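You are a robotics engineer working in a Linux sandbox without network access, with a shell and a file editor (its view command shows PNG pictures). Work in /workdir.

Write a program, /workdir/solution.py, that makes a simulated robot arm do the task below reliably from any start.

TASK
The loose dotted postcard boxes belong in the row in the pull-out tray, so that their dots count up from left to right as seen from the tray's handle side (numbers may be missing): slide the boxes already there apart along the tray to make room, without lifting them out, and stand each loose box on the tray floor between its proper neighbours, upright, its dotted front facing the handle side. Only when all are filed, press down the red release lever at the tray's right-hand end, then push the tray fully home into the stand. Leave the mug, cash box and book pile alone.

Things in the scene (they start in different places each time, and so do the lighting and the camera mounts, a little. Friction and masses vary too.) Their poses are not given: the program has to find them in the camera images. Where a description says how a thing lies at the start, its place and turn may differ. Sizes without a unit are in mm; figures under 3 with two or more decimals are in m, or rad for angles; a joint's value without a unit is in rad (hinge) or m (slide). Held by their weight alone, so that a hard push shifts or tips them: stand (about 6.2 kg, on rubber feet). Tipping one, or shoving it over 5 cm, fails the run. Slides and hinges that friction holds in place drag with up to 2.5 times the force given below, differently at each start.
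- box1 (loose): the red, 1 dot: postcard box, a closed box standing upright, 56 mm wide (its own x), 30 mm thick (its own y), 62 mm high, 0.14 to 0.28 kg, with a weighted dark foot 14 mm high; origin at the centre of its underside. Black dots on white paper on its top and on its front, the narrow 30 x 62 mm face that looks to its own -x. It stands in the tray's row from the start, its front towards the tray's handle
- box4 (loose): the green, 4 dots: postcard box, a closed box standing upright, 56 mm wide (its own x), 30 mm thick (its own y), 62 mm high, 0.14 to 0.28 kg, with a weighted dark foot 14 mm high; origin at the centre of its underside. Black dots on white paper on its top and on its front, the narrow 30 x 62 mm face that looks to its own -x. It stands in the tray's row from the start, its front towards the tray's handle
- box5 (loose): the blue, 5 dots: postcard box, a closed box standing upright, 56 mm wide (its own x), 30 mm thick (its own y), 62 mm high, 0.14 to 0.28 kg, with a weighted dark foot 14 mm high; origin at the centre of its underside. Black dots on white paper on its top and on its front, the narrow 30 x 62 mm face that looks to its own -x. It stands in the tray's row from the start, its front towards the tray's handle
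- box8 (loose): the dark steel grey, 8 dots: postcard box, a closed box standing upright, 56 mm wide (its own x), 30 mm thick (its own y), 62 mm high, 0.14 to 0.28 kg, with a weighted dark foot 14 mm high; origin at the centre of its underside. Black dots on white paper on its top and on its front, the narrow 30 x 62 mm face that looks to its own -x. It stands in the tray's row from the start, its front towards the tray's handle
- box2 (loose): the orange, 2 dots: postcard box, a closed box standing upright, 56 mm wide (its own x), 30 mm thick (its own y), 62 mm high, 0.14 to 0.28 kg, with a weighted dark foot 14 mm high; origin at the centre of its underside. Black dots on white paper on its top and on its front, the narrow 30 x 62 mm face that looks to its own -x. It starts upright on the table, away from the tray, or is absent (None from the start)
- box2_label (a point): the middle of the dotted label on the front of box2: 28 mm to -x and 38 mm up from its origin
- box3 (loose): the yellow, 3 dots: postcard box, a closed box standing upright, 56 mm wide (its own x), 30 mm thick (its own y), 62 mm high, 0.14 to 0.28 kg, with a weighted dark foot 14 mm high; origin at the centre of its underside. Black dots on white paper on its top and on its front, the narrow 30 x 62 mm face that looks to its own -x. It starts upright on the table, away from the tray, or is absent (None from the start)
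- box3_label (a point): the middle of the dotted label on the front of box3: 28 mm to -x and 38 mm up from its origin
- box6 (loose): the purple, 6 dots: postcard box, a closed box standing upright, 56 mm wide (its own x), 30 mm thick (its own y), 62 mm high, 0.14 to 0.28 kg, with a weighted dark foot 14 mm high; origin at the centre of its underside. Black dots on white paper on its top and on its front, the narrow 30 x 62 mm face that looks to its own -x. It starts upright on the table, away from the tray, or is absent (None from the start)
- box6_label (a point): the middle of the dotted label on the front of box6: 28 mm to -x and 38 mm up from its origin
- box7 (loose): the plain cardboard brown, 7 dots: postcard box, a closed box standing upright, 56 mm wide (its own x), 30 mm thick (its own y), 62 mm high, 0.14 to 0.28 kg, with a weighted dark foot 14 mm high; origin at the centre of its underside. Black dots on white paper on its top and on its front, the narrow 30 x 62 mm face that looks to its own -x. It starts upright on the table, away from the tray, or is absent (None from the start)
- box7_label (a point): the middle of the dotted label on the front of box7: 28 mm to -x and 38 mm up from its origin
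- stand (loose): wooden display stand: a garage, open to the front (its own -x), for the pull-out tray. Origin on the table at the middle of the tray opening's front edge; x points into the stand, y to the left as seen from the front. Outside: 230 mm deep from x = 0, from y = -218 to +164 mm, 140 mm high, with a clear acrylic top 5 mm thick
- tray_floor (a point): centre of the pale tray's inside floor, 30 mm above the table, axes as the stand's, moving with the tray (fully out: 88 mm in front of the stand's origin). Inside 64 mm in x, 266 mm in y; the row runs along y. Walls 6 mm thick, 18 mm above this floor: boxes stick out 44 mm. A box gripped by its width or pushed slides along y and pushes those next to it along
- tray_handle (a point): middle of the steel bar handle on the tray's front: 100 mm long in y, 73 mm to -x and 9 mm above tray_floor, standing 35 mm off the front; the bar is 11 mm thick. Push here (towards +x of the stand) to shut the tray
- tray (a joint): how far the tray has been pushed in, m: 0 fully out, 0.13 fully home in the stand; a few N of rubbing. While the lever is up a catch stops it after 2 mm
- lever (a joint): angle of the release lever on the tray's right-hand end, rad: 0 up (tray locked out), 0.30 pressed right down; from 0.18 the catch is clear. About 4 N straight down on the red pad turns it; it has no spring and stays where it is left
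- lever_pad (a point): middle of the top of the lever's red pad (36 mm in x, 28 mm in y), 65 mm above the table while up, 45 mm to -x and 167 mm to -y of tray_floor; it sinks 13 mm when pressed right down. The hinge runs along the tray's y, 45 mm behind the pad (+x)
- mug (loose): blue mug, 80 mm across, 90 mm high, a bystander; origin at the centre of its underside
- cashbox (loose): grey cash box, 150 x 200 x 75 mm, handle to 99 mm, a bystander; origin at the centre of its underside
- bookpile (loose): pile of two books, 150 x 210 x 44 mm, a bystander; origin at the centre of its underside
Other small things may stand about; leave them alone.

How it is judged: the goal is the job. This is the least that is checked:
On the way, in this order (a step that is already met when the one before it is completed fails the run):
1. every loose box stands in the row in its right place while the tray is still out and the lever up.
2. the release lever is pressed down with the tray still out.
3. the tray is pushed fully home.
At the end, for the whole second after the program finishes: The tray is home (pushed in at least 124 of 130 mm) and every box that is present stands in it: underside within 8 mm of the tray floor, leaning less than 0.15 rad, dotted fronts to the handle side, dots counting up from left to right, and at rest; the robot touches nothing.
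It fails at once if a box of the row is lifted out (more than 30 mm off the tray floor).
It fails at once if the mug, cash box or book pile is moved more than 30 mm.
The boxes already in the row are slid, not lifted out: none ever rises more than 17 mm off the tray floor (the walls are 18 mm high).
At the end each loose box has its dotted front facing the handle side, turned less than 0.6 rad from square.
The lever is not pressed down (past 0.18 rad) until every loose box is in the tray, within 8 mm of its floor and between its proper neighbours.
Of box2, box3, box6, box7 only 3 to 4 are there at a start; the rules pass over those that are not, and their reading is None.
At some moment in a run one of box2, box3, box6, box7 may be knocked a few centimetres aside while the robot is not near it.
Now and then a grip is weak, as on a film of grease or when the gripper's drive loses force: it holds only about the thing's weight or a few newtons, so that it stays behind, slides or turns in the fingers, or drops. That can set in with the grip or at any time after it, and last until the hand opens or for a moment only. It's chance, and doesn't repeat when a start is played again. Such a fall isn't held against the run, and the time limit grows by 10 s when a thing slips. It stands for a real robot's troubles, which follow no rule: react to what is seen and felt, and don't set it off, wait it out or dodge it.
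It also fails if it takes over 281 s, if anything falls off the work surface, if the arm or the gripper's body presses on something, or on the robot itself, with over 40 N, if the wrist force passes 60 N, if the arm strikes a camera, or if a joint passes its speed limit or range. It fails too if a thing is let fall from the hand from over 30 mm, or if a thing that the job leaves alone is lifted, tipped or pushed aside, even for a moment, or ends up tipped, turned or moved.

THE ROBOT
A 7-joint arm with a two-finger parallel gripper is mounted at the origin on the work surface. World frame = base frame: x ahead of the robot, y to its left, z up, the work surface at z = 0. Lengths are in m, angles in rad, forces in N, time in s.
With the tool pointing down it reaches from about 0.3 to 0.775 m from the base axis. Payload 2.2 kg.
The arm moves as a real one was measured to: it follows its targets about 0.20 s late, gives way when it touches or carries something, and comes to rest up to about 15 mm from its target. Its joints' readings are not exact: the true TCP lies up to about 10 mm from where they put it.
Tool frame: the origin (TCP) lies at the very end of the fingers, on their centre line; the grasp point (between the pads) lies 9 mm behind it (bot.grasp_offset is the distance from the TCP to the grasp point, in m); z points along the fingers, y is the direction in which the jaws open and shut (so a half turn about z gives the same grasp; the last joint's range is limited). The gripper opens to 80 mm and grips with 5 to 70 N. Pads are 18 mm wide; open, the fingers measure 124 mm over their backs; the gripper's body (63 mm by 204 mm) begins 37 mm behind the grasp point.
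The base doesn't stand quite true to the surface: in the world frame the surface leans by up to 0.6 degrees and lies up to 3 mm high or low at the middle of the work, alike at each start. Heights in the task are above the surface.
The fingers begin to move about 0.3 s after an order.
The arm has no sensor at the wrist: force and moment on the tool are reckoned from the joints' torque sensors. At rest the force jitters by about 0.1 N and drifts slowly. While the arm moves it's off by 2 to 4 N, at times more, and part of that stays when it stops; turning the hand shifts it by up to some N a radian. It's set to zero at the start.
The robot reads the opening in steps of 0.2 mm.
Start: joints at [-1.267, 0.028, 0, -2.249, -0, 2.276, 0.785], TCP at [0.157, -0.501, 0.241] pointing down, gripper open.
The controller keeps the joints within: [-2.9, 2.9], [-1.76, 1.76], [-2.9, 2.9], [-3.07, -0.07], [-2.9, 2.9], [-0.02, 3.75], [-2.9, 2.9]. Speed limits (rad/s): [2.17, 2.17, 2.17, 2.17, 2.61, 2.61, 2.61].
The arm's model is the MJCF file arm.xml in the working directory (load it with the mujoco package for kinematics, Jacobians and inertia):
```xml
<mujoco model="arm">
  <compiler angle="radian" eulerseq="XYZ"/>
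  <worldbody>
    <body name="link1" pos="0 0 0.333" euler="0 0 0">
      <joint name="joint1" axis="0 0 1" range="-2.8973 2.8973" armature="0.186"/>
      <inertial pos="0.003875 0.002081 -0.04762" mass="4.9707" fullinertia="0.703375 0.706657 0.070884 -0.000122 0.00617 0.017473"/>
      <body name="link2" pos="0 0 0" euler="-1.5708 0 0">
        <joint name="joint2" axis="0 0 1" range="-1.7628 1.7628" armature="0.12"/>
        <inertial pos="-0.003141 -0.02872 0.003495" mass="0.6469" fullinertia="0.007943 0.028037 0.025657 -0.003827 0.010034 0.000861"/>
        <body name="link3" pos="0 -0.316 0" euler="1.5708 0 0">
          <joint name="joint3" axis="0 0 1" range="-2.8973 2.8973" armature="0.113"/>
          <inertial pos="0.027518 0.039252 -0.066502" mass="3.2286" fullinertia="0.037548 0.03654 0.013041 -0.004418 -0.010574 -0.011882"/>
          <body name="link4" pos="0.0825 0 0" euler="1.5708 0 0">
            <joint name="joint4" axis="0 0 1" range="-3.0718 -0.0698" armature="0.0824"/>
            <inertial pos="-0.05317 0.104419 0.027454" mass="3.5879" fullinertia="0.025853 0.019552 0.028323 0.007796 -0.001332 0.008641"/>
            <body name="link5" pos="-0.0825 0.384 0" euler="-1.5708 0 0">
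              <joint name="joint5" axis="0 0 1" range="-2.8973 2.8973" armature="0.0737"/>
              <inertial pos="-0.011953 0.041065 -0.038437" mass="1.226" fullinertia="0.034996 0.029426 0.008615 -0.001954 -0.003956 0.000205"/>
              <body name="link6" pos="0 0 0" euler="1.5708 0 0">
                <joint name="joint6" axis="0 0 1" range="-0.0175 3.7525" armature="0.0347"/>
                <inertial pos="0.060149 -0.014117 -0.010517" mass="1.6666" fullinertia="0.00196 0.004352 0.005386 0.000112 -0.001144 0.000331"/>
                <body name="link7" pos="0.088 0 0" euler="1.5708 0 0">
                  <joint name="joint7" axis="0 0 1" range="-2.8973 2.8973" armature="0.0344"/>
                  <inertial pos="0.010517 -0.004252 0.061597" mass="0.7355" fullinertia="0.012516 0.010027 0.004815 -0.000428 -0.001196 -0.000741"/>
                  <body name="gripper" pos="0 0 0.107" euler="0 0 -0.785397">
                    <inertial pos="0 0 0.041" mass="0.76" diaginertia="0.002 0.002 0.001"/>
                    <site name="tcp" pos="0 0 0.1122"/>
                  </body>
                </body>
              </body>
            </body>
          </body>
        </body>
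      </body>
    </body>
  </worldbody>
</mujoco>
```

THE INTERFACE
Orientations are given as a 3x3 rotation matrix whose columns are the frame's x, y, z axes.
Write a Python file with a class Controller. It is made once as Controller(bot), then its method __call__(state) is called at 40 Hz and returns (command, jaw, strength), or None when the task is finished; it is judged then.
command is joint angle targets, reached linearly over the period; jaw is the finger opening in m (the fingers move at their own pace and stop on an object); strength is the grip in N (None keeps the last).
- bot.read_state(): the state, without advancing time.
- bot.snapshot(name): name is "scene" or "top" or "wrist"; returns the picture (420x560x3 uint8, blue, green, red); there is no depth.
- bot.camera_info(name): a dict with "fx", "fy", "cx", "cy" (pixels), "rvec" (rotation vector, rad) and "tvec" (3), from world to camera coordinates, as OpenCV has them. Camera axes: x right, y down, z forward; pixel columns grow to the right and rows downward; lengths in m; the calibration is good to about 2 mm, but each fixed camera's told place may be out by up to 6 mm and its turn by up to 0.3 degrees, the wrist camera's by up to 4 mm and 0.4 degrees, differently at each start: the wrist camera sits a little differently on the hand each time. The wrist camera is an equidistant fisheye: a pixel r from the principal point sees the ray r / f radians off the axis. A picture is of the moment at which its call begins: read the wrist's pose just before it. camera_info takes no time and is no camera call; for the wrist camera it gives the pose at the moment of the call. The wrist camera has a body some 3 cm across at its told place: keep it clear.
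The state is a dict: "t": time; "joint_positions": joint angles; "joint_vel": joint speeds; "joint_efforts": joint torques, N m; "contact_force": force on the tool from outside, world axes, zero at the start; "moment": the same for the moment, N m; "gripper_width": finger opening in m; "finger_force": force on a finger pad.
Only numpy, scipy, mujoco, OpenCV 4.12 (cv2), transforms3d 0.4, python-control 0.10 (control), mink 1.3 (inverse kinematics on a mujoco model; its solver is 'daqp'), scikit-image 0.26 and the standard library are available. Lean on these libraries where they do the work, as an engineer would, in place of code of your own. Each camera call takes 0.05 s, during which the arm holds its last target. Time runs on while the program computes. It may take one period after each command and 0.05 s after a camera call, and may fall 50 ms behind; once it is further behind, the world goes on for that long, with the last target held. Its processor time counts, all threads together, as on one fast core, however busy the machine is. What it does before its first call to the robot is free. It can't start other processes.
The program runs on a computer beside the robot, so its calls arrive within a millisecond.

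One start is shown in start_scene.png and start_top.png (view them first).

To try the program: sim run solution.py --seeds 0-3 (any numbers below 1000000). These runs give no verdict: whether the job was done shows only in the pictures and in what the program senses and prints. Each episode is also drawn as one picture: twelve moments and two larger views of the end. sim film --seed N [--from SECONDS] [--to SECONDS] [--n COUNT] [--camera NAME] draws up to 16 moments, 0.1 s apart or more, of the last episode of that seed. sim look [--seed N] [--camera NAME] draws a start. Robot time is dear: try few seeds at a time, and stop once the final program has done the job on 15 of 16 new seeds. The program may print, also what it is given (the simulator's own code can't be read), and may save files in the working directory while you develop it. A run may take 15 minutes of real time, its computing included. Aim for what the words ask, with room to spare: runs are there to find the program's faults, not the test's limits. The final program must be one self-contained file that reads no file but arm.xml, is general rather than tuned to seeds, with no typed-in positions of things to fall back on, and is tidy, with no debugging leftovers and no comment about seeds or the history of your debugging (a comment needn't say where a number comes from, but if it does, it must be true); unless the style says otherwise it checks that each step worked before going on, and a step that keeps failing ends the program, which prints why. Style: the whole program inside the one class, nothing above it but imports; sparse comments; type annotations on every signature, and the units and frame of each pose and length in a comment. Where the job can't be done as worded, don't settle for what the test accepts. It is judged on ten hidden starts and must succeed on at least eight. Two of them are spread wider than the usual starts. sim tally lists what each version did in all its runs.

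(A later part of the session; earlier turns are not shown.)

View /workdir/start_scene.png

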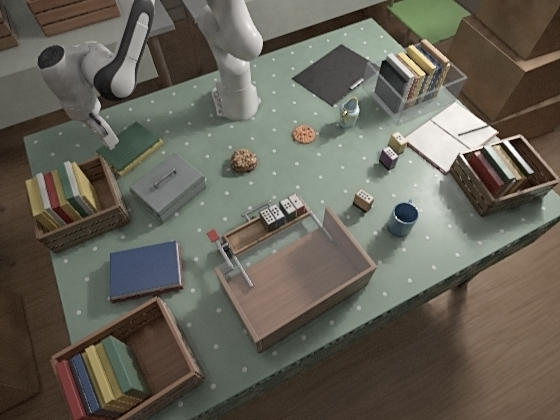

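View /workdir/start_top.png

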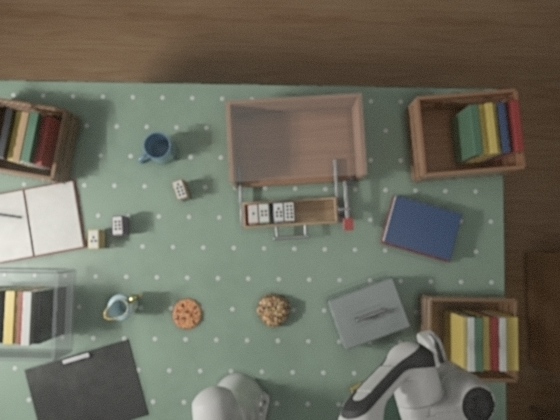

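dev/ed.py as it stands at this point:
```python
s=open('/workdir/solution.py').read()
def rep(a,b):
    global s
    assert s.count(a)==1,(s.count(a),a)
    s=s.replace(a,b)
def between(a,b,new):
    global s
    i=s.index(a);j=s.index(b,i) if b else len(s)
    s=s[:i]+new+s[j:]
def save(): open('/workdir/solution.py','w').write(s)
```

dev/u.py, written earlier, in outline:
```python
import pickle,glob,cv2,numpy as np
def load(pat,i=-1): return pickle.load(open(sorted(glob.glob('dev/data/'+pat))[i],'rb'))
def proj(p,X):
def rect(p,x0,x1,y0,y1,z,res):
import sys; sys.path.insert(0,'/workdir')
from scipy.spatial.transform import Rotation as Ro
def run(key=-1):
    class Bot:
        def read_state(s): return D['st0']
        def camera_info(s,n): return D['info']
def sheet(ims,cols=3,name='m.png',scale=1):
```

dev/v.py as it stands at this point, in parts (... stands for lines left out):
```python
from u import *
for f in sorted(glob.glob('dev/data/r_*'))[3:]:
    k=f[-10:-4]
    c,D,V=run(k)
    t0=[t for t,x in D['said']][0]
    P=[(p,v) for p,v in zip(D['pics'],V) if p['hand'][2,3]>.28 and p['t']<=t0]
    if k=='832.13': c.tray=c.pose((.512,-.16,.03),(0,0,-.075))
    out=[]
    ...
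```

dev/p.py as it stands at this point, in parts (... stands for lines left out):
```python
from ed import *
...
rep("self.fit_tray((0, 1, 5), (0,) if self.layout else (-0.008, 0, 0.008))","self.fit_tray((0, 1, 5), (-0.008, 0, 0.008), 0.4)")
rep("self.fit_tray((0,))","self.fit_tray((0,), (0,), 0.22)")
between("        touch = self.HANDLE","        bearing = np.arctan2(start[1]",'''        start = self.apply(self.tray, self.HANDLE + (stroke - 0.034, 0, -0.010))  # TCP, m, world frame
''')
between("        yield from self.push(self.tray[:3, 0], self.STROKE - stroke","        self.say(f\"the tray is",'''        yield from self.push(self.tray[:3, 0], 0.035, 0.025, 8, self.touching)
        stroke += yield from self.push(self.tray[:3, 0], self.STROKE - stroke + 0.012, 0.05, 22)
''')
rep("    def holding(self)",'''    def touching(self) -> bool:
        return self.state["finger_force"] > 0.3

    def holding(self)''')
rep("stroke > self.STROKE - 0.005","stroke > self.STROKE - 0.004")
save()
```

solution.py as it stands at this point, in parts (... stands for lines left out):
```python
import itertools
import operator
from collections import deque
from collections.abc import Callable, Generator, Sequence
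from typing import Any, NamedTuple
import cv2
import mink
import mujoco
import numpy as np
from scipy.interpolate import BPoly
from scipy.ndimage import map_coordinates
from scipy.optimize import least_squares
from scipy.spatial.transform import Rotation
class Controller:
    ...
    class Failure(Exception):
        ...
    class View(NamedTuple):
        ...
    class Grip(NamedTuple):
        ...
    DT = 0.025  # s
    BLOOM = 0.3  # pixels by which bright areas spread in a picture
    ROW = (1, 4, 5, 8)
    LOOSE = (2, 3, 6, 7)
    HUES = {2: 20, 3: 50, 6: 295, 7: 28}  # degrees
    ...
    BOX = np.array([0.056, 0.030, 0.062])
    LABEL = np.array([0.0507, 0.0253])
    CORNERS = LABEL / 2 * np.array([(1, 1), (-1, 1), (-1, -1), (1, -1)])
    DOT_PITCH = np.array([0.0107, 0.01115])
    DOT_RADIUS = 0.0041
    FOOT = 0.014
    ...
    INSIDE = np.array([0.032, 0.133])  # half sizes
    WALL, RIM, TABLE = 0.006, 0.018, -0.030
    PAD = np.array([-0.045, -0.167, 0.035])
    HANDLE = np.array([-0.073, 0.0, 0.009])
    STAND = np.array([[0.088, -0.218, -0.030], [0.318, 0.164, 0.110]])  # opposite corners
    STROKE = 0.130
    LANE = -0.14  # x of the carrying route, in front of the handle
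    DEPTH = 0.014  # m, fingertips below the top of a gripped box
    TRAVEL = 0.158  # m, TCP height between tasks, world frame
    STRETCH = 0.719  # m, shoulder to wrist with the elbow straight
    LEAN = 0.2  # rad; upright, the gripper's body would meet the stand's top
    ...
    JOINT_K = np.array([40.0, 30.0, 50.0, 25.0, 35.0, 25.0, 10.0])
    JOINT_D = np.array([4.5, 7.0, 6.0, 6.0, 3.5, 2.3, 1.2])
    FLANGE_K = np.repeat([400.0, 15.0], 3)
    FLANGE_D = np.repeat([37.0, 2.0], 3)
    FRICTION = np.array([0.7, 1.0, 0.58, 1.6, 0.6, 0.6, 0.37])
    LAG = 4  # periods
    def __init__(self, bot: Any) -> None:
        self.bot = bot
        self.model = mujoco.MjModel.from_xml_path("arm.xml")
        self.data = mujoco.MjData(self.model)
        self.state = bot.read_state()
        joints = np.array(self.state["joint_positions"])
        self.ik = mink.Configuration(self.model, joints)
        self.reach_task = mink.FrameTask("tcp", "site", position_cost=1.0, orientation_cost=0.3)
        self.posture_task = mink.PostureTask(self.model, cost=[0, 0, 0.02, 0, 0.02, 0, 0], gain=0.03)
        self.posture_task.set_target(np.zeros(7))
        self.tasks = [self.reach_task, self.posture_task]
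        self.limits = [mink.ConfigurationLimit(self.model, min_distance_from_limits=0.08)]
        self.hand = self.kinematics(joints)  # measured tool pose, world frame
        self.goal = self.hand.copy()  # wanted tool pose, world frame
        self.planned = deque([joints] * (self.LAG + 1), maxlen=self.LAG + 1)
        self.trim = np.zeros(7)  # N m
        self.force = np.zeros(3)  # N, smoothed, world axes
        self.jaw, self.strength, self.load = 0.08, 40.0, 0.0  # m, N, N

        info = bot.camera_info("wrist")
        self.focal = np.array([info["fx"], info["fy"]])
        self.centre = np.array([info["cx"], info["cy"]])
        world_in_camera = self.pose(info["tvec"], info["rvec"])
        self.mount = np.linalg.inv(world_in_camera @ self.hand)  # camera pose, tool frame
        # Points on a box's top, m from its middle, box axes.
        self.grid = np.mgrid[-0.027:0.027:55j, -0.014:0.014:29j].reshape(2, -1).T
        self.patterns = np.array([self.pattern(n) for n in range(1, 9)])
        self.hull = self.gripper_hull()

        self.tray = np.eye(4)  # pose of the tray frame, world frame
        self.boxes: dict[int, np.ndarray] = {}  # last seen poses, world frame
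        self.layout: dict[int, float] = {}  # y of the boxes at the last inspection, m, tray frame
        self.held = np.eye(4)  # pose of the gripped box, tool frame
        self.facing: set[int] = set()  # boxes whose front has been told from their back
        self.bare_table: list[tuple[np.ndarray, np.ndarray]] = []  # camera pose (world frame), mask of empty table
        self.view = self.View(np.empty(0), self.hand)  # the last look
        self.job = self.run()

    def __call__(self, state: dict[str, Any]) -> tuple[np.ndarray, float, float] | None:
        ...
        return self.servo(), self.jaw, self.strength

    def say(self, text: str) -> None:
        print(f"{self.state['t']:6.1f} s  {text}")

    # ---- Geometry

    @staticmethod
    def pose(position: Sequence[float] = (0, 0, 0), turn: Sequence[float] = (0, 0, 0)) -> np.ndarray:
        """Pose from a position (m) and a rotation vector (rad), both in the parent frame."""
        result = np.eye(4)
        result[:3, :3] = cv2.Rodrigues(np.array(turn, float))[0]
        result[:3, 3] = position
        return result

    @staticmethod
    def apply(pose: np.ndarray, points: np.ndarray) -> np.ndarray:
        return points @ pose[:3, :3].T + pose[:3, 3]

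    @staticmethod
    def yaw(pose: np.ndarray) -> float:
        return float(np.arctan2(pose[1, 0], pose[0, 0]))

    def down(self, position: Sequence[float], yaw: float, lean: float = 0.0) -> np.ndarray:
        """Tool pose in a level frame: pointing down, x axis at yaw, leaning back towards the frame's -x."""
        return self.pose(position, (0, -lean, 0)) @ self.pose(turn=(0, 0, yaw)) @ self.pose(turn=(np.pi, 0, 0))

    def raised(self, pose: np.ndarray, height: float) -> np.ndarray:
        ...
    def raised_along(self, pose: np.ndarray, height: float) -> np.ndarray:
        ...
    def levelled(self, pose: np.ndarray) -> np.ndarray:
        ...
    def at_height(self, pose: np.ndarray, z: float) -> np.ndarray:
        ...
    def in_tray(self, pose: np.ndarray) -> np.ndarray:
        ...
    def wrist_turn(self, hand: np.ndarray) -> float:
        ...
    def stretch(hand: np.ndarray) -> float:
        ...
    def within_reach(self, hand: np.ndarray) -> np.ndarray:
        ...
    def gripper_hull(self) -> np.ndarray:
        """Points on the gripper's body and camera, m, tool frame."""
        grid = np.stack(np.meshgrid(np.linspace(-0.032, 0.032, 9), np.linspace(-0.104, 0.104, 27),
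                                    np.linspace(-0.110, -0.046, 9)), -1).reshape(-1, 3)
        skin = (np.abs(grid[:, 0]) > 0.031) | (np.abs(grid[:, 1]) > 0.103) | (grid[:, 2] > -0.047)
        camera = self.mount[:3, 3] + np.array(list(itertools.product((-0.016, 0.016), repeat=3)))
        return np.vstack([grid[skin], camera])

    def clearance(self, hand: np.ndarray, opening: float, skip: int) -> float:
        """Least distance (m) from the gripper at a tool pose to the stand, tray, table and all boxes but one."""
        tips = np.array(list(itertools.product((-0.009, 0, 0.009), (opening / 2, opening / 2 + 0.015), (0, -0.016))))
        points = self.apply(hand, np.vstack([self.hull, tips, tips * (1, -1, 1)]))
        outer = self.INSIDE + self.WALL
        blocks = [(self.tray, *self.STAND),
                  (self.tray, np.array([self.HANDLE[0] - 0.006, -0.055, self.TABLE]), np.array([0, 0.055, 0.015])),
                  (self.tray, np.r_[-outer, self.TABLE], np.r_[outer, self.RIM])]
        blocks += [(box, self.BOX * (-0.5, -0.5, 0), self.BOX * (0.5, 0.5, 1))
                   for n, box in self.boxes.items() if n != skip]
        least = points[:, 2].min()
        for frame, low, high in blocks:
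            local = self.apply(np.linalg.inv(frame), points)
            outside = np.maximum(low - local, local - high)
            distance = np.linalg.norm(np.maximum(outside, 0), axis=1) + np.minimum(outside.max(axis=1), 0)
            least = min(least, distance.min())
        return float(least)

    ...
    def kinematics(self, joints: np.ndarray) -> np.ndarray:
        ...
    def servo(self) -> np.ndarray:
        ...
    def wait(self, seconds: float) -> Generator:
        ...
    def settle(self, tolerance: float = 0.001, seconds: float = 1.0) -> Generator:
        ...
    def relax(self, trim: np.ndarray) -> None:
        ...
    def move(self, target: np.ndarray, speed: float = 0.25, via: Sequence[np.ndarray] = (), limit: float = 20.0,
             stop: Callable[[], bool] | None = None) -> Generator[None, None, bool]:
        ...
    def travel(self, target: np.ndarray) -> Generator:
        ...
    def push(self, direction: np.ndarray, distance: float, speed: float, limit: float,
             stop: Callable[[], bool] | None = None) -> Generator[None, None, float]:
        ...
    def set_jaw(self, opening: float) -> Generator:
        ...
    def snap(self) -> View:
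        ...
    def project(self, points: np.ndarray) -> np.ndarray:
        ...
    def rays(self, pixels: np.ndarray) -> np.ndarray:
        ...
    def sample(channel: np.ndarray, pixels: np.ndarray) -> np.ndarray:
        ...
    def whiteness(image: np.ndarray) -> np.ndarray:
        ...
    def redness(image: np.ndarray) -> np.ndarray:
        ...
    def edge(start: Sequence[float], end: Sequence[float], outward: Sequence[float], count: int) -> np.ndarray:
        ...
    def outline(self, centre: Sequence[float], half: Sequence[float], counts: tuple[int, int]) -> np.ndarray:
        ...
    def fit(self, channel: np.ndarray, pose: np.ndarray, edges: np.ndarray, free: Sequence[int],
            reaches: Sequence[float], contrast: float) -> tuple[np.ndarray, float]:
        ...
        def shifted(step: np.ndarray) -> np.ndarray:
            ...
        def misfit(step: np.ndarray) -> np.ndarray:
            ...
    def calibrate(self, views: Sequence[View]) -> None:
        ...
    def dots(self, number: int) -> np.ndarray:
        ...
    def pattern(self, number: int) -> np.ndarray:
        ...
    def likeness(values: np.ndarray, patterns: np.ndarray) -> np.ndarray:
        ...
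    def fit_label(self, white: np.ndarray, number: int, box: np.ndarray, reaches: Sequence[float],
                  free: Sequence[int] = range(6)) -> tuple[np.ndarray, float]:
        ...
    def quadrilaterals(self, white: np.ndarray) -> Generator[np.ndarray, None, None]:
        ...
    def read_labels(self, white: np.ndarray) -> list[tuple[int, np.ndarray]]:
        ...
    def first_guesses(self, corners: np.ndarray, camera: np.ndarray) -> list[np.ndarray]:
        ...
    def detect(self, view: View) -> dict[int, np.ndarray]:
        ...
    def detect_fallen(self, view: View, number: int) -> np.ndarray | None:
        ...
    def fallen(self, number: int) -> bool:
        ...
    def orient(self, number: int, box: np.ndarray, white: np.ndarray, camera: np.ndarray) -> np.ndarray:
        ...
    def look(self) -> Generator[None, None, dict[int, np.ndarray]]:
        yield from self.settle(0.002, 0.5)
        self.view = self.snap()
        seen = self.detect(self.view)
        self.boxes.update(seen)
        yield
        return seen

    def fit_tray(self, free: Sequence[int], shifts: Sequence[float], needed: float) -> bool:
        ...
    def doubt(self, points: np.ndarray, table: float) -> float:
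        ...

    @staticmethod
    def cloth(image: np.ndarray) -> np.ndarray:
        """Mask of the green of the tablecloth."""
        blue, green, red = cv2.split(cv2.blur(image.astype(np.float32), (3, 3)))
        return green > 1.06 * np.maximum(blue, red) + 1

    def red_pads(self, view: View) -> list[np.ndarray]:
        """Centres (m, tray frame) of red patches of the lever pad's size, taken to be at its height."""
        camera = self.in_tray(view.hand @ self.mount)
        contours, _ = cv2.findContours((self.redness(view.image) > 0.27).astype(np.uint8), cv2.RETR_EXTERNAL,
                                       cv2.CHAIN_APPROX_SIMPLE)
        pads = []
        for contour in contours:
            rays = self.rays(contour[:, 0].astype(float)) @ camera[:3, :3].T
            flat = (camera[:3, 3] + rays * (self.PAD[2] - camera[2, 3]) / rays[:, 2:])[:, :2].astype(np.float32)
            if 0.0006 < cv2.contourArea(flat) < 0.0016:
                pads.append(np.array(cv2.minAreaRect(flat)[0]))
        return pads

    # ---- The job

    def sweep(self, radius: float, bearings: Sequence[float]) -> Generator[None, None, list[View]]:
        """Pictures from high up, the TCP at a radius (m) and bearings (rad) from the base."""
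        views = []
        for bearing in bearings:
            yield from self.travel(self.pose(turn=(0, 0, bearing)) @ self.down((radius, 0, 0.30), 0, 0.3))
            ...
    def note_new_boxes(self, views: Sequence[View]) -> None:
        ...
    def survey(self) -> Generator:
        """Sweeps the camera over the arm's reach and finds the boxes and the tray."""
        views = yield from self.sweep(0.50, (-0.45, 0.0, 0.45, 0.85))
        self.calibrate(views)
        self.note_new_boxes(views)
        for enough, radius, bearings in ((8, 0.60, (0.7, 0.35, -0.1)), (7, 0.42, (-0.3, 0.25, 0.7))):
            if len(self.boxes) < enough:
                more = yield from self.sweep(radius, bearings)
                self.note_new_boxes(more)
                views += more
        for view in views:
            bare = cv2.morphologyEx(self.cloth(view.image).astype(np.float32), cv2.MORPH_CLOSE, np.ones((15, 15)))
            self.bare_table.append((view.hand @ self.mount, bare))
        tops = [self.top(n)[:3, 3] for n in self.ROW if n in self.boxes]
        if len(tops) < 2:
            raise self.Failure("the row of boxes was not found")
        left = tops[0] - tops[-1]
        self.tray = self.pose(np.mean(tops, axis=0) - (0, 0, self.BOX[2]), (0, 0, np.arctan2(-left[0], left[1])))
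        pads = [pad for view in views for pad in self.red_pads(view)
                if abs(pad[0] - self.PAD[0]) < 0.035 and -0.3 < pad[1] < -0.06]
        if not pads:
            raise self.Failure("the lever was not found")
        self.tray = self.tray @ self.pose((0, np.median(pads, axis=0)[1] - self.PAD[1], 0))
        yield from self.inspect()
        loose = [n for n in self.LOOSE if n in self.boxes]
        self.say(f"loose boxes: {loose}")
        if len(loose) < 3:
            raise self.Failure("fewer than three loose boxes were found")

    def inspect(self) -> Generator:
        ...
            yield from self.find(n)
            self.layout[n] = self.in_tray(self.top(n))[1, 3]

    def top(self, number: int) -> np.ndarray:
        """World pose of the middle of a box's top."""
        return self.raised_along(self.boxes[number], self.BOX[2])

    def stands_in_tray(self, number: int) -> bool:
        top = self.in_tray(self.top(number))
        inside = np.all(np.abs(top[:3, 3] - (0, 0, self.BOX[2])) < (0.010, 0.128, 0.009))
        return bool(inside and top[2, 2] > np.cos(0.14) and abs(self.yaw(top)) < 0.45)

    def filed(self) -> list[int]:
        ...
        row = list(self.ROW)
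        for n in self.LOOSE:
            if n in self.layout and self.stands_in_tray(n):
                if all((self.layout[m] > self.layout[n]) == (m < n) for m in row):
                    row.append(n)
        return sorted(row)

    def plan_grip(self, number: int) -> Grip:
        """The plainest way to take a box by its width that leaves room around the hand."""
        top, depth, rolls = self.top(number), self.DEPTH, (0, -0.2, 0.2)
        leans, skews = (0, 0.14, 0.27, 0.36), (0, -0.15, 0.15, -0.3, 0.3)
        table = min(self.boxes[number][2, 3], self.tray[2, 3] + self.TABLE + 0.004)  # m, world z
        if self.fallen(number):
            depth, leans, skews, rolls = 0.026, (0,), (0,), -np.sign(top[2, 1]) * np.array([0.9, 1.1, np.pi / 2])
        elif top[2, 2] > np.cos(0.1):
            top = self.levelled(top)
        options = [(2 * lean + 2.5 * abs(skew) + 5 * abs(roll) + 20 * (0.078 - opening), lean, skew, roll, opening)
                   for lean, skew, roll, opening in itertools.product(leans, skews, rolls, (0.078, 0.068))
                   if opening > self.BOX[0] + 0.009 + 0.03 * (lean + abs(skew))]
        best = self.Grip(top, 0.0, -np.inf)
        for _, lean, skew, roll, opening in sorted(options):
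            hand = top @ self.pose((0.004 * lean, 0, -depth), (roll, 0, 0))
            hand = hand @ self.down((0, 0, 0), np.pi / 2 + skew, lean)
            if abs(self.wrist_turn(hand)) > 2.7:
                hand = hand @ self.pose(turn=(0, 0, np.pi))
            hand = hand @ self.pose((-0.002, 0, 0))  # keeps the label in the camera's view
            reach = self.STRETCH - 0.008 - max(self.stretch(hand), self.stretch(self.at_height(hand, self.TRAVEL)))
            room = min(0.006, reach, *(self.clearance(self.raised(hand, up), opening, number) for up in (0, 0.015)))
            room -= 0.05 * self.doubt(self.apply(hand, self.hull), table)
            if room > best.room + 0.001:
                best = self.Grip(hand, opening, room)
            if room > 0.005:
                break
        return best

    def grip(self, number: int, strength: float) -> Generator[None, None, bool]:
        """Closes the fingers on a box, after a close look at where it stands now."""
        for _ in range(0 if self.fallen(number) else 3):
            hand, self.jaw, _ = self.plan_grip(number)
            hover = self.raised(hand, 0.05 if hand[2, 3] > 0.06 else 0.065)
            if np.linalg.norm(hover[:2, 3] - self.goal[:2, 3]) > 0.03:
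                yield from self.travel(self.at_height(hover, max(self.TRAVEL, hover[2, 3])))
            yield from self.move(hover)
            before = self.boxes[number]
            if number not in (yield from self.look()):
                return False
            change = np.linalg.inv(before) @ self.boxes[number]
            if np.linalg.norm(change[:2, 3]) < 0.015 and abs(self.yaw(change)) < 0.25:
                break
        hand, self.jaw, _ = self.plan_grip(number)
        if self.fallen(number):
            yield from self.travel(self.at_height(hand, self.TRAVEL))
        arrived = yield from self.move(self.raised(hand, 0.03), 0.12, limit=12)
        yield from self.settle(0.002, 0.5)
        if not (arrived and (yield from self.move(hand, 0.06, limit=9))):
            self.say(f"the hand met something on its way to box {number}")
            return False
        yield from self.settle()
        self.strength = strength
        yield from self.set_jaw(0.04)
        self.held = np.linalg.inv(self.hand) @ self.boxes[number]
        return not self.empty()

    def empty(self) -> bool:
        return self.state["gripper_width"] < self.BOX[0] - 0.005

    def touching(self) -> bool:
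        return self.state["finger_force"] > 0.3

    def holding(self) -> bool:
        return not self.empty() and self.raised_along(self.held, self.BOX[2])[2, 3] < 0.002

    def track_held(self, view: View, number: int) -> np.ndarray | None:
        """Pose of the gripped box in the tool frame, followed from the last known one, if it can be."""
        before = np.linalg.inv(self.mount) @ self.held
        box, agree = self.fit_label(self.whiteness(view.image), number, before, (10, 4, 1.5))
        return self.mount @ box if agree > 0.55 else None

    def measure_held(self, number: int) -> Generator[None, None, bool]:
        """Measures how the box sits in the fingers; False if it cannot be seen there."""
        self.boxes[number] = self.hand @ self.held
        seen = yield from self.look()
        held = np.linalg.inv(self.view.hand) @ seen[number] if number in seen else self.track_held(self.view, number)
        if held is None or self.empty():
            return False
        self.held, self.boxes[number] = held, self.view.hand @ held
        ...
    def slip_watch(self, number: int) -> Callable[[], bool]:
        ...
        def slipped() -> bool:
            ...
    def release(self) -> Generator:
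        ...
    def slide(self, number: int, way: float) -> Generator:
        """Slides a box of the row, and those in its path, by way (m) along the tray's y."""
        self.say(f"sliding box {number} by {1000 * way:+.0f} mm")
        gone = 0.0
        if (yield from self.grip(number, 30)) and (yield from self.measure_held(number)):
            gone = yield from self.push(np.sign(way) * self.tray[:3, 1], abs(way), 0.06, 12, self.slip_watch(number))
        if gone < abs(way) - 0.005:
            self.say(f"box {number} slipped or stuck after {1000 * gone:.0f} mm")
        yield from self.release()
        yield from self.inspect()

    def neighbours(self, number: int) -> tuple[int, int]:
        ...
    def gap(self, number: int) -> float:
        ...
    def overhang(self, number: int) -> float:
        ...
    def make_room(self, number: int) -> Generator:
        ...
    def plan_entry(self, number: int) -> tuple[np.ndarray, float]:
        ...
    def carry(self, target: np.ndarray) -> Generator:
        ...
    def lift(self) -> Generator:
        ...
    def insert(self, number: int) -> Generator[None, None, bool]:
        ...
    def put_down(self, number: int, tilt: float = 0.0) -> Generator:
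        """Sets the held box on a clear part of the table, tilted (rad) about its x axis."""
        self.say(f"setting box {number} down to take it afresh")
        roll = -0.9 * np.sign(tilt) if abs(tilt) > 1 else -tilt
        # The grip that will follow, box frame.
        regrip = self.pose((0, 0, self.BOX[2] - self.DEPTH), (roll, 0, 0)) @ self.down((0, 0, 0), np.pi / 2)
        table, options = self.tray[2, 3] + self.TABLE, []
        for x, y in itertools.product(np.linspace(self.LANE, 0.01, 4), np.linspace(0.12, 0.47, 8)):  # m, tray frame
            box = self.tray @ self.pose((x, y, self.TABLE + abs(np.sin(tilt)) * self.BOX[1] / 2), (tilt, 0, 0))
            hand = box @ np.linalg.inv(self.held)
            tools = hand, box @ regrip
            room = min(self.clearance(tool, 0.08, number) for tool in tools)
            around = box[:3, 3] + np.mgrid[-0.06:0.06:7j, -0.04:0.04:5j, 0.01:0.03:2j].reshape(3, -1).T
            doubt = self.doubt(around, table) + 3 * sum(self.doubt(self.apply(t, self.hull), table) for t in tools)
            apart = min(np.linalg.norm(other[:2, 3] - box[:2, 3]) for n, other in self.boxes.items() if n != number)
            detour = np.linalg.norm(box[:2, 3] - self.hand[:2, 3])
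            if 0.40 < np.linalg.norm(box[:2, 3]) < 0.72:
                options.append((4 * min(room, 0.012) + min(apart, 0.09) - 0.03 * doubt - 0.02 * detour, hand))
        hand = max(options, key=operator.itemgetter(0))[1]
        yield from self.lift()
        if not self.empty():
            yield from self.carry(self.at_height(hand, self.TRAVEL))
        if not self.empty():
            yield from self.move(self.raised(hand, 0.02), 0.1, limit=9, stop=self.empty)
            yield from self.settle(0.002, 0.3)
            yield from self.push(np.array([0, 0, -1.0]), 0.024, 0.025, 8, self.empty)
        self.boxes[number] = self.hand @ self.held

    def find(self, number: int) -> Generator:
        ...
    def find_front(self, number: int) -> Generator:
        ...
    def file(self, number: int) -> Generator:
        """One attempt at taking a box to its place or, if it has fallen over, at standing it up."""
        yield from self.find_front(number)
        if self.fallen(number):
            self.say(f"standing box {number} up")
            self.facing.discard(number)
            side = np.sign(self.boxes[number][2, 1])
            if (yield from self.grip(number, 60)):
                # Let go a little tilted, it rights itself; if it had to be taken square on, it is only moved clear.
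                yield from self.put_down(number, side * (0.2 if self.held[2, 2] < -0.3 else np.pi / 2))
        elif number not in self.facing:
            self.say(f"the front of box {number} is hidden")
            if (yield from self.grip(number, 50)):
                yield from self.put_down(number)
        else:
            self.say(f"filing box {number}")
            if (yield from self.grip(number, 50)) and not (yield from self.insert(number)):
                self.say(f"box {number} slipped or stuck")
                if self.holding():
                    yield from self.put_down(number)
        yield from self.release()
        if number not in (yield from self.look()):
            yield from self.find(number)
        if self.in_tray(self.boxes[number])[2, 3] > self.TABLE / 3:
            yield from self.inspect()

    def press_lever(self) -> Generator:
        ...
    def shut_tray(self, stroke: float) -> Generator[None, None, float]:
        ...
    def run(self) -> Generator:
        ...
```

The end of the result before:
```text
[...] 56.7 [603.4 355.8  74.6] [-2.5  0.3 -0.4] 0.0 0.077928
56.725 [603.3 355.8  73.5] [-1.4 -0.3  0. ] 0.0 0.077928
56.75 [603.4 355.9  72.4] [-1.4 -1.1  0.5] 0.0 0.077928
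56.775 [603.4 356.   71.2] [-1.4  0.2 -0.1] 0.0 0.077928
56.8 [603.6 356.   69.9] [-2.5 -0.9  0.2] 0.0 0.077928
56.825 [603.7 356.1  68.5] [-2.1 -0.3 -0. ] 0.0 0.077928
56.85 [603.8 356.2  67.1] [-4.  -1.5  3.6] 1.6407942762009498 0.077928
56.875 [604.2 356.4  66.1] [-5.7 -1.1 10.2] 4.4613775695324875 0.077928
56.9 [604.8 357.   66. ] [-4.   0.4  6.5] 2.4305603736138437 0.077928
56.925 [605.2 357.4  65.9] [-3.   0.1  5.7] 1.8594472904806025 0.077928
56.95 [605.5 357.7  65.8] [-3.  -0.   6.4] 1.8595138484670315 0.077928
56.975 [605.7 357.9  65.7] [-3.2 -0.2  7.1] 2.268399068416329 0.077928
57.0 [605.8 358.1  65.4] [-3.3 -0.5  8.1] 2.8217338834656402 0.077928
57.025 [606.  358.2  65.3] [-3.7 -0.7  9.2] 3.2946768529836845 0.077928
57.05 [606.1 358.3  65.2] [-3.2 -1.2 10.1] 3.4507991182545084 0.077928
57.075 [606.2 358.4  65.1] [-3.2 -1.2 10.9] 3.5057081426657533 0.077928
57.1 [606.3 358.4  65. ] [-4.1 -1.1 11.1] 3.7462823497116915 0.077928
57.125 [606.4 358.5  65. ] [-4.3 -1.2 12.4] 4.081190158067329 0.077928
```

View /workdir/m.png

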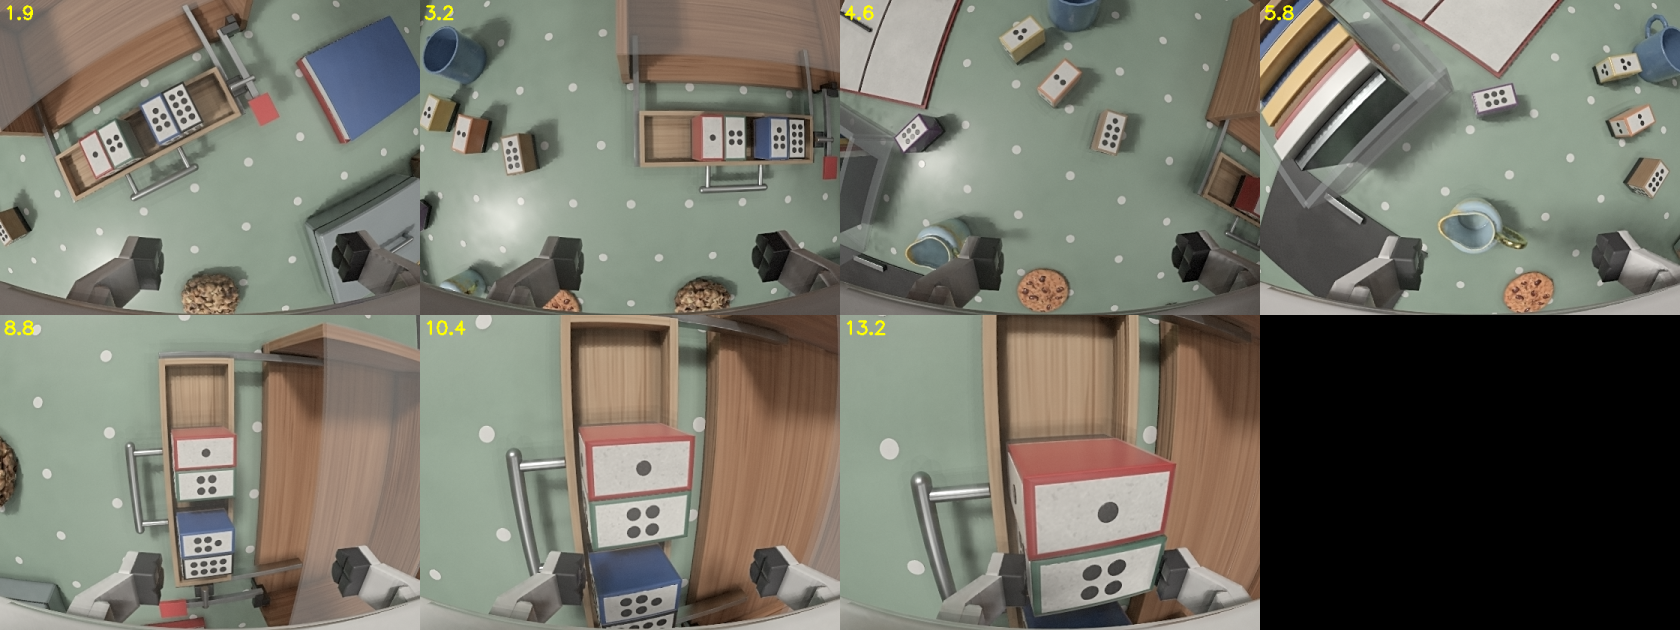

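```bash
cd /workdir && cp solution.py dev/sol_v38.py && cat > dev/p.py <<'EOF'
from ed import *
between('    def red_pads(', '    # ---- The job', '''    def find_pad(self, views: Sequence[View]) -> float:
        """Shift (m, along the tray's y) at which a patch of the lever pad's size stands out most in red."""
        shifts = np.mgrid[-0.021:0.021:15j, -0.1:0.1:81j, 0:1].reshape(3, -1).T
        patch = np.mgrid[-0.025:0.025:7j, -0.02:0.02:7j, 0:1].reshape(3, -1).T
        inside = np.all(np.abs(patch[:, :2]) < (0.018, 0.014), axis=1)
        contrast = np.zeros(len(shifts))
        for view in views:
            points = self.apply(np.linalg.inv(view.hand @ self.mount) @ self.tray, self.PAD + shifts[:, None] + patch)
            red = self.sample(self.redness(view.image), self.project(points))
            contrast = np.fmax(contrast, np.quantile(red[:, inside], 0.3, axis=1) - red[:, ~inside].mean(axis=1))
        if contrast.max() < 0.07:
            raise self.Failure("the lever was not found")
        return float(shifts[contrast.argmax(), 1])

    def note_bare_table(self, view: View) -> None:
        """Keeps the mask of where a picture shows only the cloth and its white spots."""
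        blue, green, _ = cv2.split(cv2.blur(view.image, (3, 3)))
        bare = cv2.morphologyEx(self.cloth(view.image).astype(np.uint8), cv2.MORPH_CLOSE, np.ones((15, 15)))
        self.bare_table.append((view.hand @ self.mount, bare * (blue < 1.1 * green).astype(np.float32)))

''')
rep('''            bare = cv2.morphologyEx(self.cloth(view.image).astype(np.float32), cv2.MORPH_CLOSE, np.ones((15, 15)))
            self.bare_table.append((view.hand @ self.mount, bare))
''','''            self.note_bare_table(view)
''')
between('        pads = [pad for view in views', '        yield from self.inspect()\n        loose', '''        self.tray = self.tray @ self.pose((0, self.find_pad(views), 0))
''')
rep('''    def clearance(self''','''    @staticmethod
    def fingers(opening: float, margins: Sequence[float]) -> np.ndarray:
        """Points (m, tool frame) at margins (m) outside the backs of the fingers."""
        back = ((0.015, 0), (0.016, -0.014), (0.022, -0.025), (0.024, -0.035), (0.026, -0.045))  # y from the pad, z
        return np.array([(x, side * (opening / 2 + y + margin), z) for x, side, margin, (y, z)
                         in itertools.product((-0.009, 0, 0.009), (-1, 1), margins, back)])

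    def clearance(self''')
rep('''        tips = np.array(list(itertools.product((-0.009, 0, 0.009), (opening / 2, opening / 2 + 0.015), (0, -0.016))))
        points = self.apply(hand, np.vstack([self.hull, tips, tips * (1, -1, 1)]))
''','''        points = self.apply(hand, np.vstack([self.hull, self.fingers(opening, (0, -0.015))]))
''')
save()
EOF
python dev/p.py; cat > dev/v.py <<'EOF'
from u import *
import time
for f in sorted(glob.glob('dev/data/r_*'))[3:]:
    k=f[-10:-4]
    c,D,V=run(k)
    t0=[t for t,x in D['said']][0]
    P=[(p,v) for p,v in zip(D['pics'],V) if p['hand'][2,3]>.28 and p['t']<=t0]
    W=[v for p,v in P];c.note_new_boxes(W)
    tops=[c.top(n)[:3,3] for n in c.ROW if n in c.boxes];left=tops[0]-tops[-1]
    c.tray=c.pose(np.mean(tops,axis=0)-(0,0,.062),(0,0,np.arctan2(-left[0],left[1])))
    t=time.time();s=c.find_pad(W);t=time.time()-t
    c.tray=c.tray@c.pose((0,s,0));err=eul(np.linalg.inv(D['tray'])@c.tray)
    if k!='832.13': c.tray=D['tray']
    for v in W:c.note_bare_table(v)
    o=[]
    for n in c.LOOSE:
        if n in c.boxes:
            h=c.levelled(c.top(n))@c.down((0,0,-.014),np.pi/2);h2=h@c.pose(turn=(0,0,np.pi/2))
            d=lambda h,op:c.doubt(c.apply(h,c.fingers(op,(0.002,0.005,0.008))),0)
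            o.append(f'{n}: {d(h,.078):.2f} {d(h,.068):.2f} T{d(h2,.05):.2f} b{c.doubt(c.apply(h,c.hull),0):.3f} |')
    L=D['log'];tt=[round(l['t'],1) for a,l in zip(L,L[1:]) if l['jaw']>.06 and l['gripper_width']>.066 and l['finger_force']>.3 and a['finger_force']<=.3]
    print(k,f'{s*1e3:.0f} err',np.round(err[:3]),f'{t:.2f}s',*o,tt)
EOF
python dev/v.py
```

```text
262.68 10 err [ 2. -1. -0.] 0.02s 2: 0.31 0.30 T0.39 b0.000 | 6: 0.18 0.13 T0.00 b0.000 | 7: 0.00 0.00 T0.00 b0.004 | [35.8, 77.4, 77.4]
272.90 -53 err [-1. -3. -1.] 0.02s 2: 0.00 0.00 T0.00 b0.000 | 3: 0.00 0.00 T0.04 b0.015 | 6: 0.00 0.00 T0.00 b0.000 | 7: 0.00 0.00 T0.33 b0.000 | []
278.12 -58 err [ 1. -4.  1.] 0.02s 2: 0.00 0.00 T0.00 b0.004 | 3: 0.00 0.00 T0.00 b0.016 | 7: 0.00 0.00 T0.03 b0.000 | []
308.23 -35 err [-0. -5. -2.] 0.02s 2: 0.00 0.00 T0.00 b0.000 | 3: 0.01 0.00 T0.00 b0.000 | 6: 0.00 0.00 T0.00 b0.000 | [81.4, 81.4]
559.84 -15 err [ 1. -1. -3.] 0.03s 2: 0.00 0.00 T0.00 b0.001 | 3: 0.00 0.00 T0.00 b0.000 | 6: 0.00 0.00 T0.00 b0.000 | []
575.29 -48 err [ 1. -3. -0.] 0.02s 2: 0.00 0.00 T0.00 b0.000 | 3: 0.00 0.00 T0.00 b0.009 | 6: 0.00 0.00 T0.00 b0.000 | 7: 0.00 0.00 T0.00 b0.005 | []
871.63 -48 err [ 1. -2. -0.] 0.02s 2: 0.00 0.00 T0.00 b0.000 | 3: 0.00 0.00 T0.00 b0.009 | 6: 0.00 0.00 T0.00 b0.000 | 7: 0.00 0.00 T0.00 b0.005 | [32.7]
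896.01 -15 err [ 1. -1. -3.] 0.03s 2: 0.00 0.00 T0.00 b0.001 | 3: 0.00 0.00 T0.00 b0.000 | 6: 0.00 0.00 T0.00 b0.000 | []
042.56 -15 err [ 0. -1. -2.] 0.03s 2: 0.00 0.00 T0.00 b0.001 | 3: 0.00 0.00 T0.00 b0.000 | 6: 0.00 0.00 T0.00 b0.000 | []
382.60 5 err [ 1. -3. -1.] 0.02s 2: 0.00 0.00 T0.00 b0.000 | 3: 0.00 0.00 T0.00 b0.010 | 6: 0.00 0.00 T0.31 b0.000 | 7: 0.01 0.07 T0.00 b0.030 | [87.6]
390.14 -50 err [-1. -6. -2.] 0.02s 2: 0.00 0.00 T0.00 b0.000 | 3: 0.00 0.00 T0.00 b0.030 | 6: 0.06 0.01 T0.00 b0.000 | 7: 0.00 0.00 T0.00 b0.015 | [36.9, 103.4, 103.5]
425.77 -32 err [-0. -6. -2.] 0.02s 2: 0.01 0.10 T0.31 b0.000 | 3: 0.00 0.00 T0.13 b0.025 | 6: 0.00 0.00 T0.00 b0.000 | 7: 0.00 0.00 T0.11 b0.000 | []
428.26 -20 err [-2. -5. -1.] 0.02s 2: 0.00 0.00 T0.00 b0.000 | 3: 0.00 0.00 T0.00 b0.000 | 6: 0.00 0.00 T0.00 b0.000 | 7: 0.00 0.00 T0.00 b0.020 | [33.5, 33.8, 106.2, 106.3, 106.4]
661.25 -10 err [-1. -2. -2.] 0.03s 2: 0.00 0.00 T0.00 b0.003 | 6: 0.00 0.00 T0.00 b0.000 | 7: 0.00 0.00 T0.00 b0.021 | []
679.38 -62 err [ 2. -7. -2.] 0.03s 2: 0.00 0.00 T0.00 b0.004 | 3: 0.00 0.00 T0.00 b0.000 | 6: 0.00 0.00 T0.00 b0.000 | [85.8]
690.50 -12 err [ 0. -3. -1.] 0.02s 2: 0.00 0.00 T0.00 b0.000 | 3: 0.00 0.00 T0.00 b0.034 | 6: 0.00 0.00 T0.00 b0.000 | 7: 0.07 0.08 T0.17 b0.000 | [34.3, 34.4, 34.6, 52.6]
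726.37 -35 err [-7. -3. -0.] 0.03s 3: 0.00 0.00 T0.00 b0.000 | 6: 0.00 0.00 T0.00 b0.003 | 7: 0.00 0.00 T0.00 b0.006 | [38.1, 38.2]
832.13 -60 err [ -1. -60.  -1.] 0.03s 2: 0.00 0.00 T0.00 b0.015 | 6: 0.00 0.00 T0.00 b0.000 | 7: 0.00 0.00 T0.00 b0.009 | []
972.14 -45 err [ 2. -2. -1.] 0.02s 2: 0.00 0.00 T0.02 b0.000 | 3: 0.00 0.00 T0.00 b0.003 | 6: 0.00 0.00 T0.00 b0.000 | 7: 0.00 0.00 T0.00 b0.016 | [85.5]
992.37 -35 err [-1. -3. -1.] 0.03s 3: 0.00 0.00 T0.00 b0.000 | 6: 0.00 0.00 T0.00 b0.003 | 7: 0.00 0.00 T0.00 b0.006 | [38.7]
034.98 10 err [-0. -2. -1.] 0.02s 2: 0.00 0.00 T0.01 b0.010 | 3: 0.39 0.28 T0.00 b0.108 | 6: 0.06 0.02 T0.12 b0.000 | 7: 0.00 0.00 T0.00 b0.009 | [56.9, 60.3, 63.9]
```

```bash
cd /workdir && cat > dev/p.py <<'EOF'
from ed import *
between('    def plan_grip(', '    def touching(', '''    def plan_grip(self, number: int) -> Grip:
        """The plainest way to take a box that leaves room around the hand: by its width, else by its thickness."""
        top, depth, rolls = self.top(number), self.DEPTH, (0, -0.2, 0.2)
        leans, skews = (0, 0.14, 0.27, 0.36), (0, -0.15, 0.15, -0.3, 0.3)
        table = min(self.boxes[number][2, 3], self.tray[2, 3] + self.TABLE + 0.004)  # m, world z
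        if self.fallen(number):
            depth, leans, skews, rolls = 0.026, (0,), (0,), -np.sign(top[2, 1]) * np.array([0.9, 1.1, np.pi / 2])
        elif top[2, 2] > np.cos(0.1):
            top = self.levelled(top)
        options = [(2 * lean + 2.5 * abs(skew) + 5 * abs(roll) + 20 * (0.078 - opening), lean, skew, roll, opening)
                   for lean, skew, roll, opening in itertools.product(leans, skews, rolls, (0.078, 0.068))
                   if opening > self.BOX[0] + 0.009 + 0.03 * (lean + abs(skew))]
        if self.on_table(number) and not self.fallen(number):
            crosswise = [(0.9, 0, skew, 0, 0.05) for skew in (-np.pi / 2, np.pi / 2)]
            options = crosswise if number in self.blocked else options + crosswise
        best = self.Grip(top, 0.0, -np.inf)
        for _, lean, skew, roll, opening in sorted(options):
            hand = top @ self.pose((0.004 * lean, 0, -depth), (roll, 0, 0))
            hand = hand @ self.down((0, 0, 0), np.pi / 2 + skew, lean)
            if abs(self.wrist_turn(hand)) > 2.7:
                hand = hand @ self.pose(turn=(0, 0, np.pi))
            hand = hand @ self.pose((-0.002, 0, 0))  # keeps the label in the camera's view
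            reach = self.STRETCH - 0.008 - max(self.stretch(hand), self.stretch(self.at_height(hand, self.TRAVEL)))
            room = min(0.006, reach, *(self.clearance(self.raised(hand, up), opening, number) for up in (0, 0.015)))
            room -= 0.05 * self.doubt(self.apply(hand, self.hull), table)
            if self.on_table(number):
                room -= 0.04 * self.doubt(self.apply(hand, self.fingers(opening, (0.002, 0.005, 0.008))), table)
            if room > best.room + 0.001:
                best = self.Grip(hand, opening, room)
            if best.room > 0.0045:
                break
        return best

    def grip(self, number: int, strength: float) -> Generator[None, None, bool]:
        """Closes the fingers on a box, after a close look at where it stands now."""
        hand, self.jaw, _ = self.plan_grip(number)
        for _ in range(0 if self.fallen(number) else 3):
            hover = self.raised(hand, 0.05 if hand[2, 3] > 0.06 else 0.065)
            change = np.linalg.inv(self.goal) @ hover
            if np.linalg.norm(hover[:2, 3] - self.goal[:2, 3]) > 0.03 or abs(self.yaw(change)) > 0.5:
                yield from self.travel(self.at_height(hover, max(self.TRAVEL, hover[2, 3])))
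            yield from self.move(hover)
            if number not in (yield from self.look()):
                return False
            before, (hand, self.jaw, _) = hand, self.plan_grip(number)
            change = np.linalg.inv(before) @ hand
            if np.linalg.norm(change[:2, 3]) < 0.015 and abs(self.yaw(change)) < 0.35:
                break
        else:
            yield from self.travel(self.at_height(hand, self.TRAVEL))
        arrived = yield from self.move(self.raised(hand, 0.03), 0.12, limit=12, stop=self.touching)
        yield from self.settle(0.002, 0.5)
        if arrived and (yield from self.move(hand, 0.06, limit=9, stop=self.touching)):
            yield from self.settle()
            self.strength = strength
            yield from self.set_jaw(0.02)
            self.held = np.linalg.inv(self.hand) @ self.boxes[number]
            self.blocked.discard(number)
            if not self.empty():
                return True
        else:
            self.say(f"the hand met something on its way to box {number}")
            self.blocked ^= {number}
        yield from self.move(self.raised(self.goal, 0.05), 0.12)
        return False

    def span(self) -> float:
        """Size (m) of the gripped box between the fingers."""
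        return float(self.BOX[np.abs(self.held[1, :2]).argmax()])

    def empty(self) -> bool:
        return self.state["gripper_width"] < self.span() - 0.005

''')
rep('''    def stands_in_tray(self''','''    def on_table(self, number: int) -> bool:
        return bool(self.in_tray(self.boxes[number])[2, 3] < self.TABLE / 3)

    def stands_in_tray(self''')
rep('''        if self.in_tray(self.boxes[number])[2, 3] > self.TABLE / 3:
            yield from self.inspect()''','''        if not self.on_table(number):
            yield from self.inspect()''')
between('        elif number not in self.facing:\n            self.say(f"the front', '        yield from self.release()\n        if number not in (yield from self.look()):\n            yield from self.find(number)\n        if not', '''        else:
            self.say(f"filing box {number}")
            if (yield from self.grip(number, 50)):
                if number not in self.facing or self.span() < self.BOX[0]:
                    yield from self.put_down(number)
                elif not (yield from self.insert(number)):
                    self.say(f"box {number} slipped or stuck")
                    if self.holding():
                        yield from self.put_down(number)
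''')
rep('''            if 0.40 < np.linalg.norm(box[:2, 3]) < 0.72:''','''            if 0.40 < np.linalg.norm(box[:2, 3]) < 0.72 and abs(self.wrist_turn(hand)) < 2.75:''')
rep('''        self.bare_table: list[tuple[np.ndarray, np.ndarray]] = []''','''        self.blocked: set[int] = set()  # boxes that the hand could not get at by their width
        self.bare_table: list[tuple[np.ndarray, np.ndarray]] = []''')
rep('''        seen = self.detect(self.view)
        self.boxes.update(seen)
''','''        seen = self.detect(self.view)
        self.boxes.update(seen)
        if any(map(self.on_table, seen)):
            self.note_bare_table(self.view)
''')
save()
EOF
python dev/p.py; cat > dev/v.py <<'EOF'
from u import *
import time
for f in sorted(glob.glob('dev/data/r_*'))[3:]:
    k=f[-10:-4]
    if k=='832.13': continue
    c,D,V=run(k)
    t0=[t for t,x in D['said']][0]
    W=[v for p,v in zip(D['pics'],V) if p['hand'][2,3]>.28 and p['t']<=t0];c.note_new_boxes(W)
    for v in W:c.note_bare_table(v)
    o=[]
    def d(n):
        t=time.time();g=c.plan_grip(n);t=time.time()-t;e=eul(np.linalg.inv(c.levelled(c.top(n)))@g.hand@c.pose(turn=(np.pi,0,0)))
        return f'{n}:{g.opening*1e3:.0f} r{g.room*1e3:.1f}'+(str(np.round(e[3:]-(0,0,np.pi/2),2)) if abs(e[3:]-(0,0,np.pi/2)).max()>.05 else '')+(f' {t:.2f}s' if t>.05 else '')
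    print(k,'survey',*[d(n) for n in c.LOOSE if n in c.boxes],sep=' | ')
    for p,v in zip(D['pics'],V):
        if p['t']>t0 and 'det' in p:
            c.boxes.update(p['det'])
            if any(map(c.on_table,p['det'])): c.note_bare_table(v)
            for n in p['det']:
                if c.on_table(n) and p['w']>.066 and np.linalg.norm(c.top(n)[:3,3]+(0,0,.051)-p['hand'][:3,3])<.02: o.append(d(n))
    print('       hover',*o,sep=' | ')
    L=D['log'];print('       touches',[(round(l['t'],1),round(l['hand'][2,3]-a['hand'][2,3],4)) for a,l in zip(L,L[1:]) if l['jaw']>.06 and l['gripper_width']>.066 and l['finger_force']>.3 and a['finger_force']<=.3 and l['hand'][2,3]<a['hand'][2,3]-.0001])
EOF
python dev/v.py
```

```text
262.68 | survey | 2:78 r-3.6[-0.36  0.    0.  ] 0.08s | 6:78 r5.2[-0.36 -0.2   0.  ] 0.07s | 7:78 r6.0
       hover | 2:78 r6.0 | 6:78 r6.0 | 7:78 r6.0
       touches []
272.90 | survey | 2:78 r6.0 | 3:78 r6.0 | 6:78 r6.0 | 7:78 r6.0
       hover | 2:78 r6.0 | 3:78 r6.0 | 6:78 r6.0 | 7:78 r6.0
       touches []
278.12 | survey | 2:78 r6.0 | 3:78 r6.0 | 7:78 r6.0
       hover | 2:78 r6.0 | 3:78 r6.0 | 7:78 r6.0 | 7:78 r6.0
       touches []
308.23 | survey | 2:78 r5.6[-0.14  0.    0.  ] | 3:78 r6.0 | 6:78 r6.0
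       hover | 2:78 r5.9[-0.14  0.    0.  ] | 2:78 r6.0[-0.14  0.    0.  ] | 2:78 r6.0[-0.14  0.    0.  ] | 3:78 r6.0 | 6:78 r6.0
       touches []
559.84 | survey | 2:78 r6.0 | 3:78 r6.0 | 6:78 r6.0
       hover | 2:78 r6.0
       touches []
575.29 | survey | 2:78 r6.0 | 3:78 r6.0 | 6:78 r6.0 | 7:78 r6.0
       hover | 2:78 r6.0 | 2:78 r6.0 | 2:78 r5.7[-0.14  0.    0.  ]
       touches []
871.63 | survey | 2:78 r6.0 | 3:78 r6.0 | 6:78 r6.0 | 7:78 r6.0
       hover | 2:78 r6.0 | 2:78 r6.0 | 2:78 r6.0 | 2:78 r6.0
       touches [(32.7, np.float64(-0.0022))]
896.01 | survey | 2:78 r6.0 | 3:78 r6.0 | 6:78 r6.0
       hover | 2:78 r6.0
       touches []
042.56 | survey | 2:78 r6.0 | 3:78 r6.0 | 6:78 r6.0
       hover | 2:78 r6.0 | 2:78 r6.0
       touches []
382.60 | survey | 2:78 r6.0 | 3:78 r6.0 | 6:78 r6.0 | 7:78 r6.0
       hover | 2:78 r6.0 | 3:78 r6.0 | 6:78 r6.0 | 7:78 r6.0
       touches []
390.14 | survey | 2:78 r6.0 | 3:78 r6.0 | 6:78 r5.6[-0.14  0.   -0.  ] | 7:78 r6.0
       hover | 2:78 r6.0 | 3:78 r6.0 | 6:78 r6.0 | 7:78 r6.0
       touches []
425.77 | survey | 2:78 r5.6 | 3:78 r6.0 | 6:78 r6.0 | 7:78 r6.0
       hover | 2:78 r6.0 | 3:78 r6.0 | 6:78 r6.0 | 7:78 r6.0
       touches []
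428.26 | survey | 2:78 r6.0 | 3:78 r6.0 | 6:78 r6.0 | 7:78 r6.0
       hover | 2:78 r6.0 | 3:78 r6.0 | 6:78 r6.0 | 7:78 r6.0
       touches []
661.25 | survey | 2:78 r6.0 | 6:78 r6.0 | 7:78 r6.0
       hover | 2:78 r6.0 | 2:78 r6.0 | 6:78 r6.0 | 7:78 r6.0
       touches []
679.38 | survey | 2:78 r6.0 | 3:78 r6.0 | 6:78 r6.0
       hover | 2:78 r6.0 | 3:78 r6.0 | 6:78 r6.0
       touches []
690.50 | survey | 2:78 r6.0 | 3:78 r6.0 | 6:78 r6.0 | 7:78 r6.0[-0.   0.  -0.3]
       hover | 2:78 r6.0 | 3:78 r6.0 | 6:78 r6.0 | 6:78 r6.0 | 7:78 r6.0
       touches [(52.6, np.float64(-0.0002))]
726.37 | survey | 3:78 r6.0[-0.3  -0.09  0.03] | 6:78 r6.0 | 7:78 r6.0
       hover | 3:78 r6.0 | 6:78 r6.0 | 6:78 r6.0 | 7:78 r6.0
       touches [(38.1, np.float64(-0.0007))]
972.14 | survey | 2:78 r6.0 | 3:78 r6.0 | 6:78 r6.0 | 7:78 r6.0
       hover | 2:78 r6.0 | 3:78 r6.0 | 6:78 r6.0 | 7:78 r6.0
       touches []
992.37 | survey | 3:78 r6.0[-0.3  -0.09  0.03] | 6:78 r6.0 | 7:78 r6.0
       hover | 3:78 r6.0 | 6:78 r6.0 | 7:78 r6.0
       touches [(38.7, np.float64(-0.0007))]
034.98 | survey | 2:78 r6.0 | 3:78 r4.9[-0.36  0.    0.  ] | 6:68 r5.6 | 7:78 r6.0
       hover | 2:78 r6.0 | 2:78 r6.0 | 3:68 r5.1 | 3:68 r5.1 | 3:68 r5.1 | 3:68 r5.6 | 3:68 r5.1 | 6:78 r6.0 | 7:78 r6.0
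       touches [(56.9, np.float64(-0.0015)), (60.3, np.float64(-0.0015)), (63.9, np.float64(-0.0015))]
```

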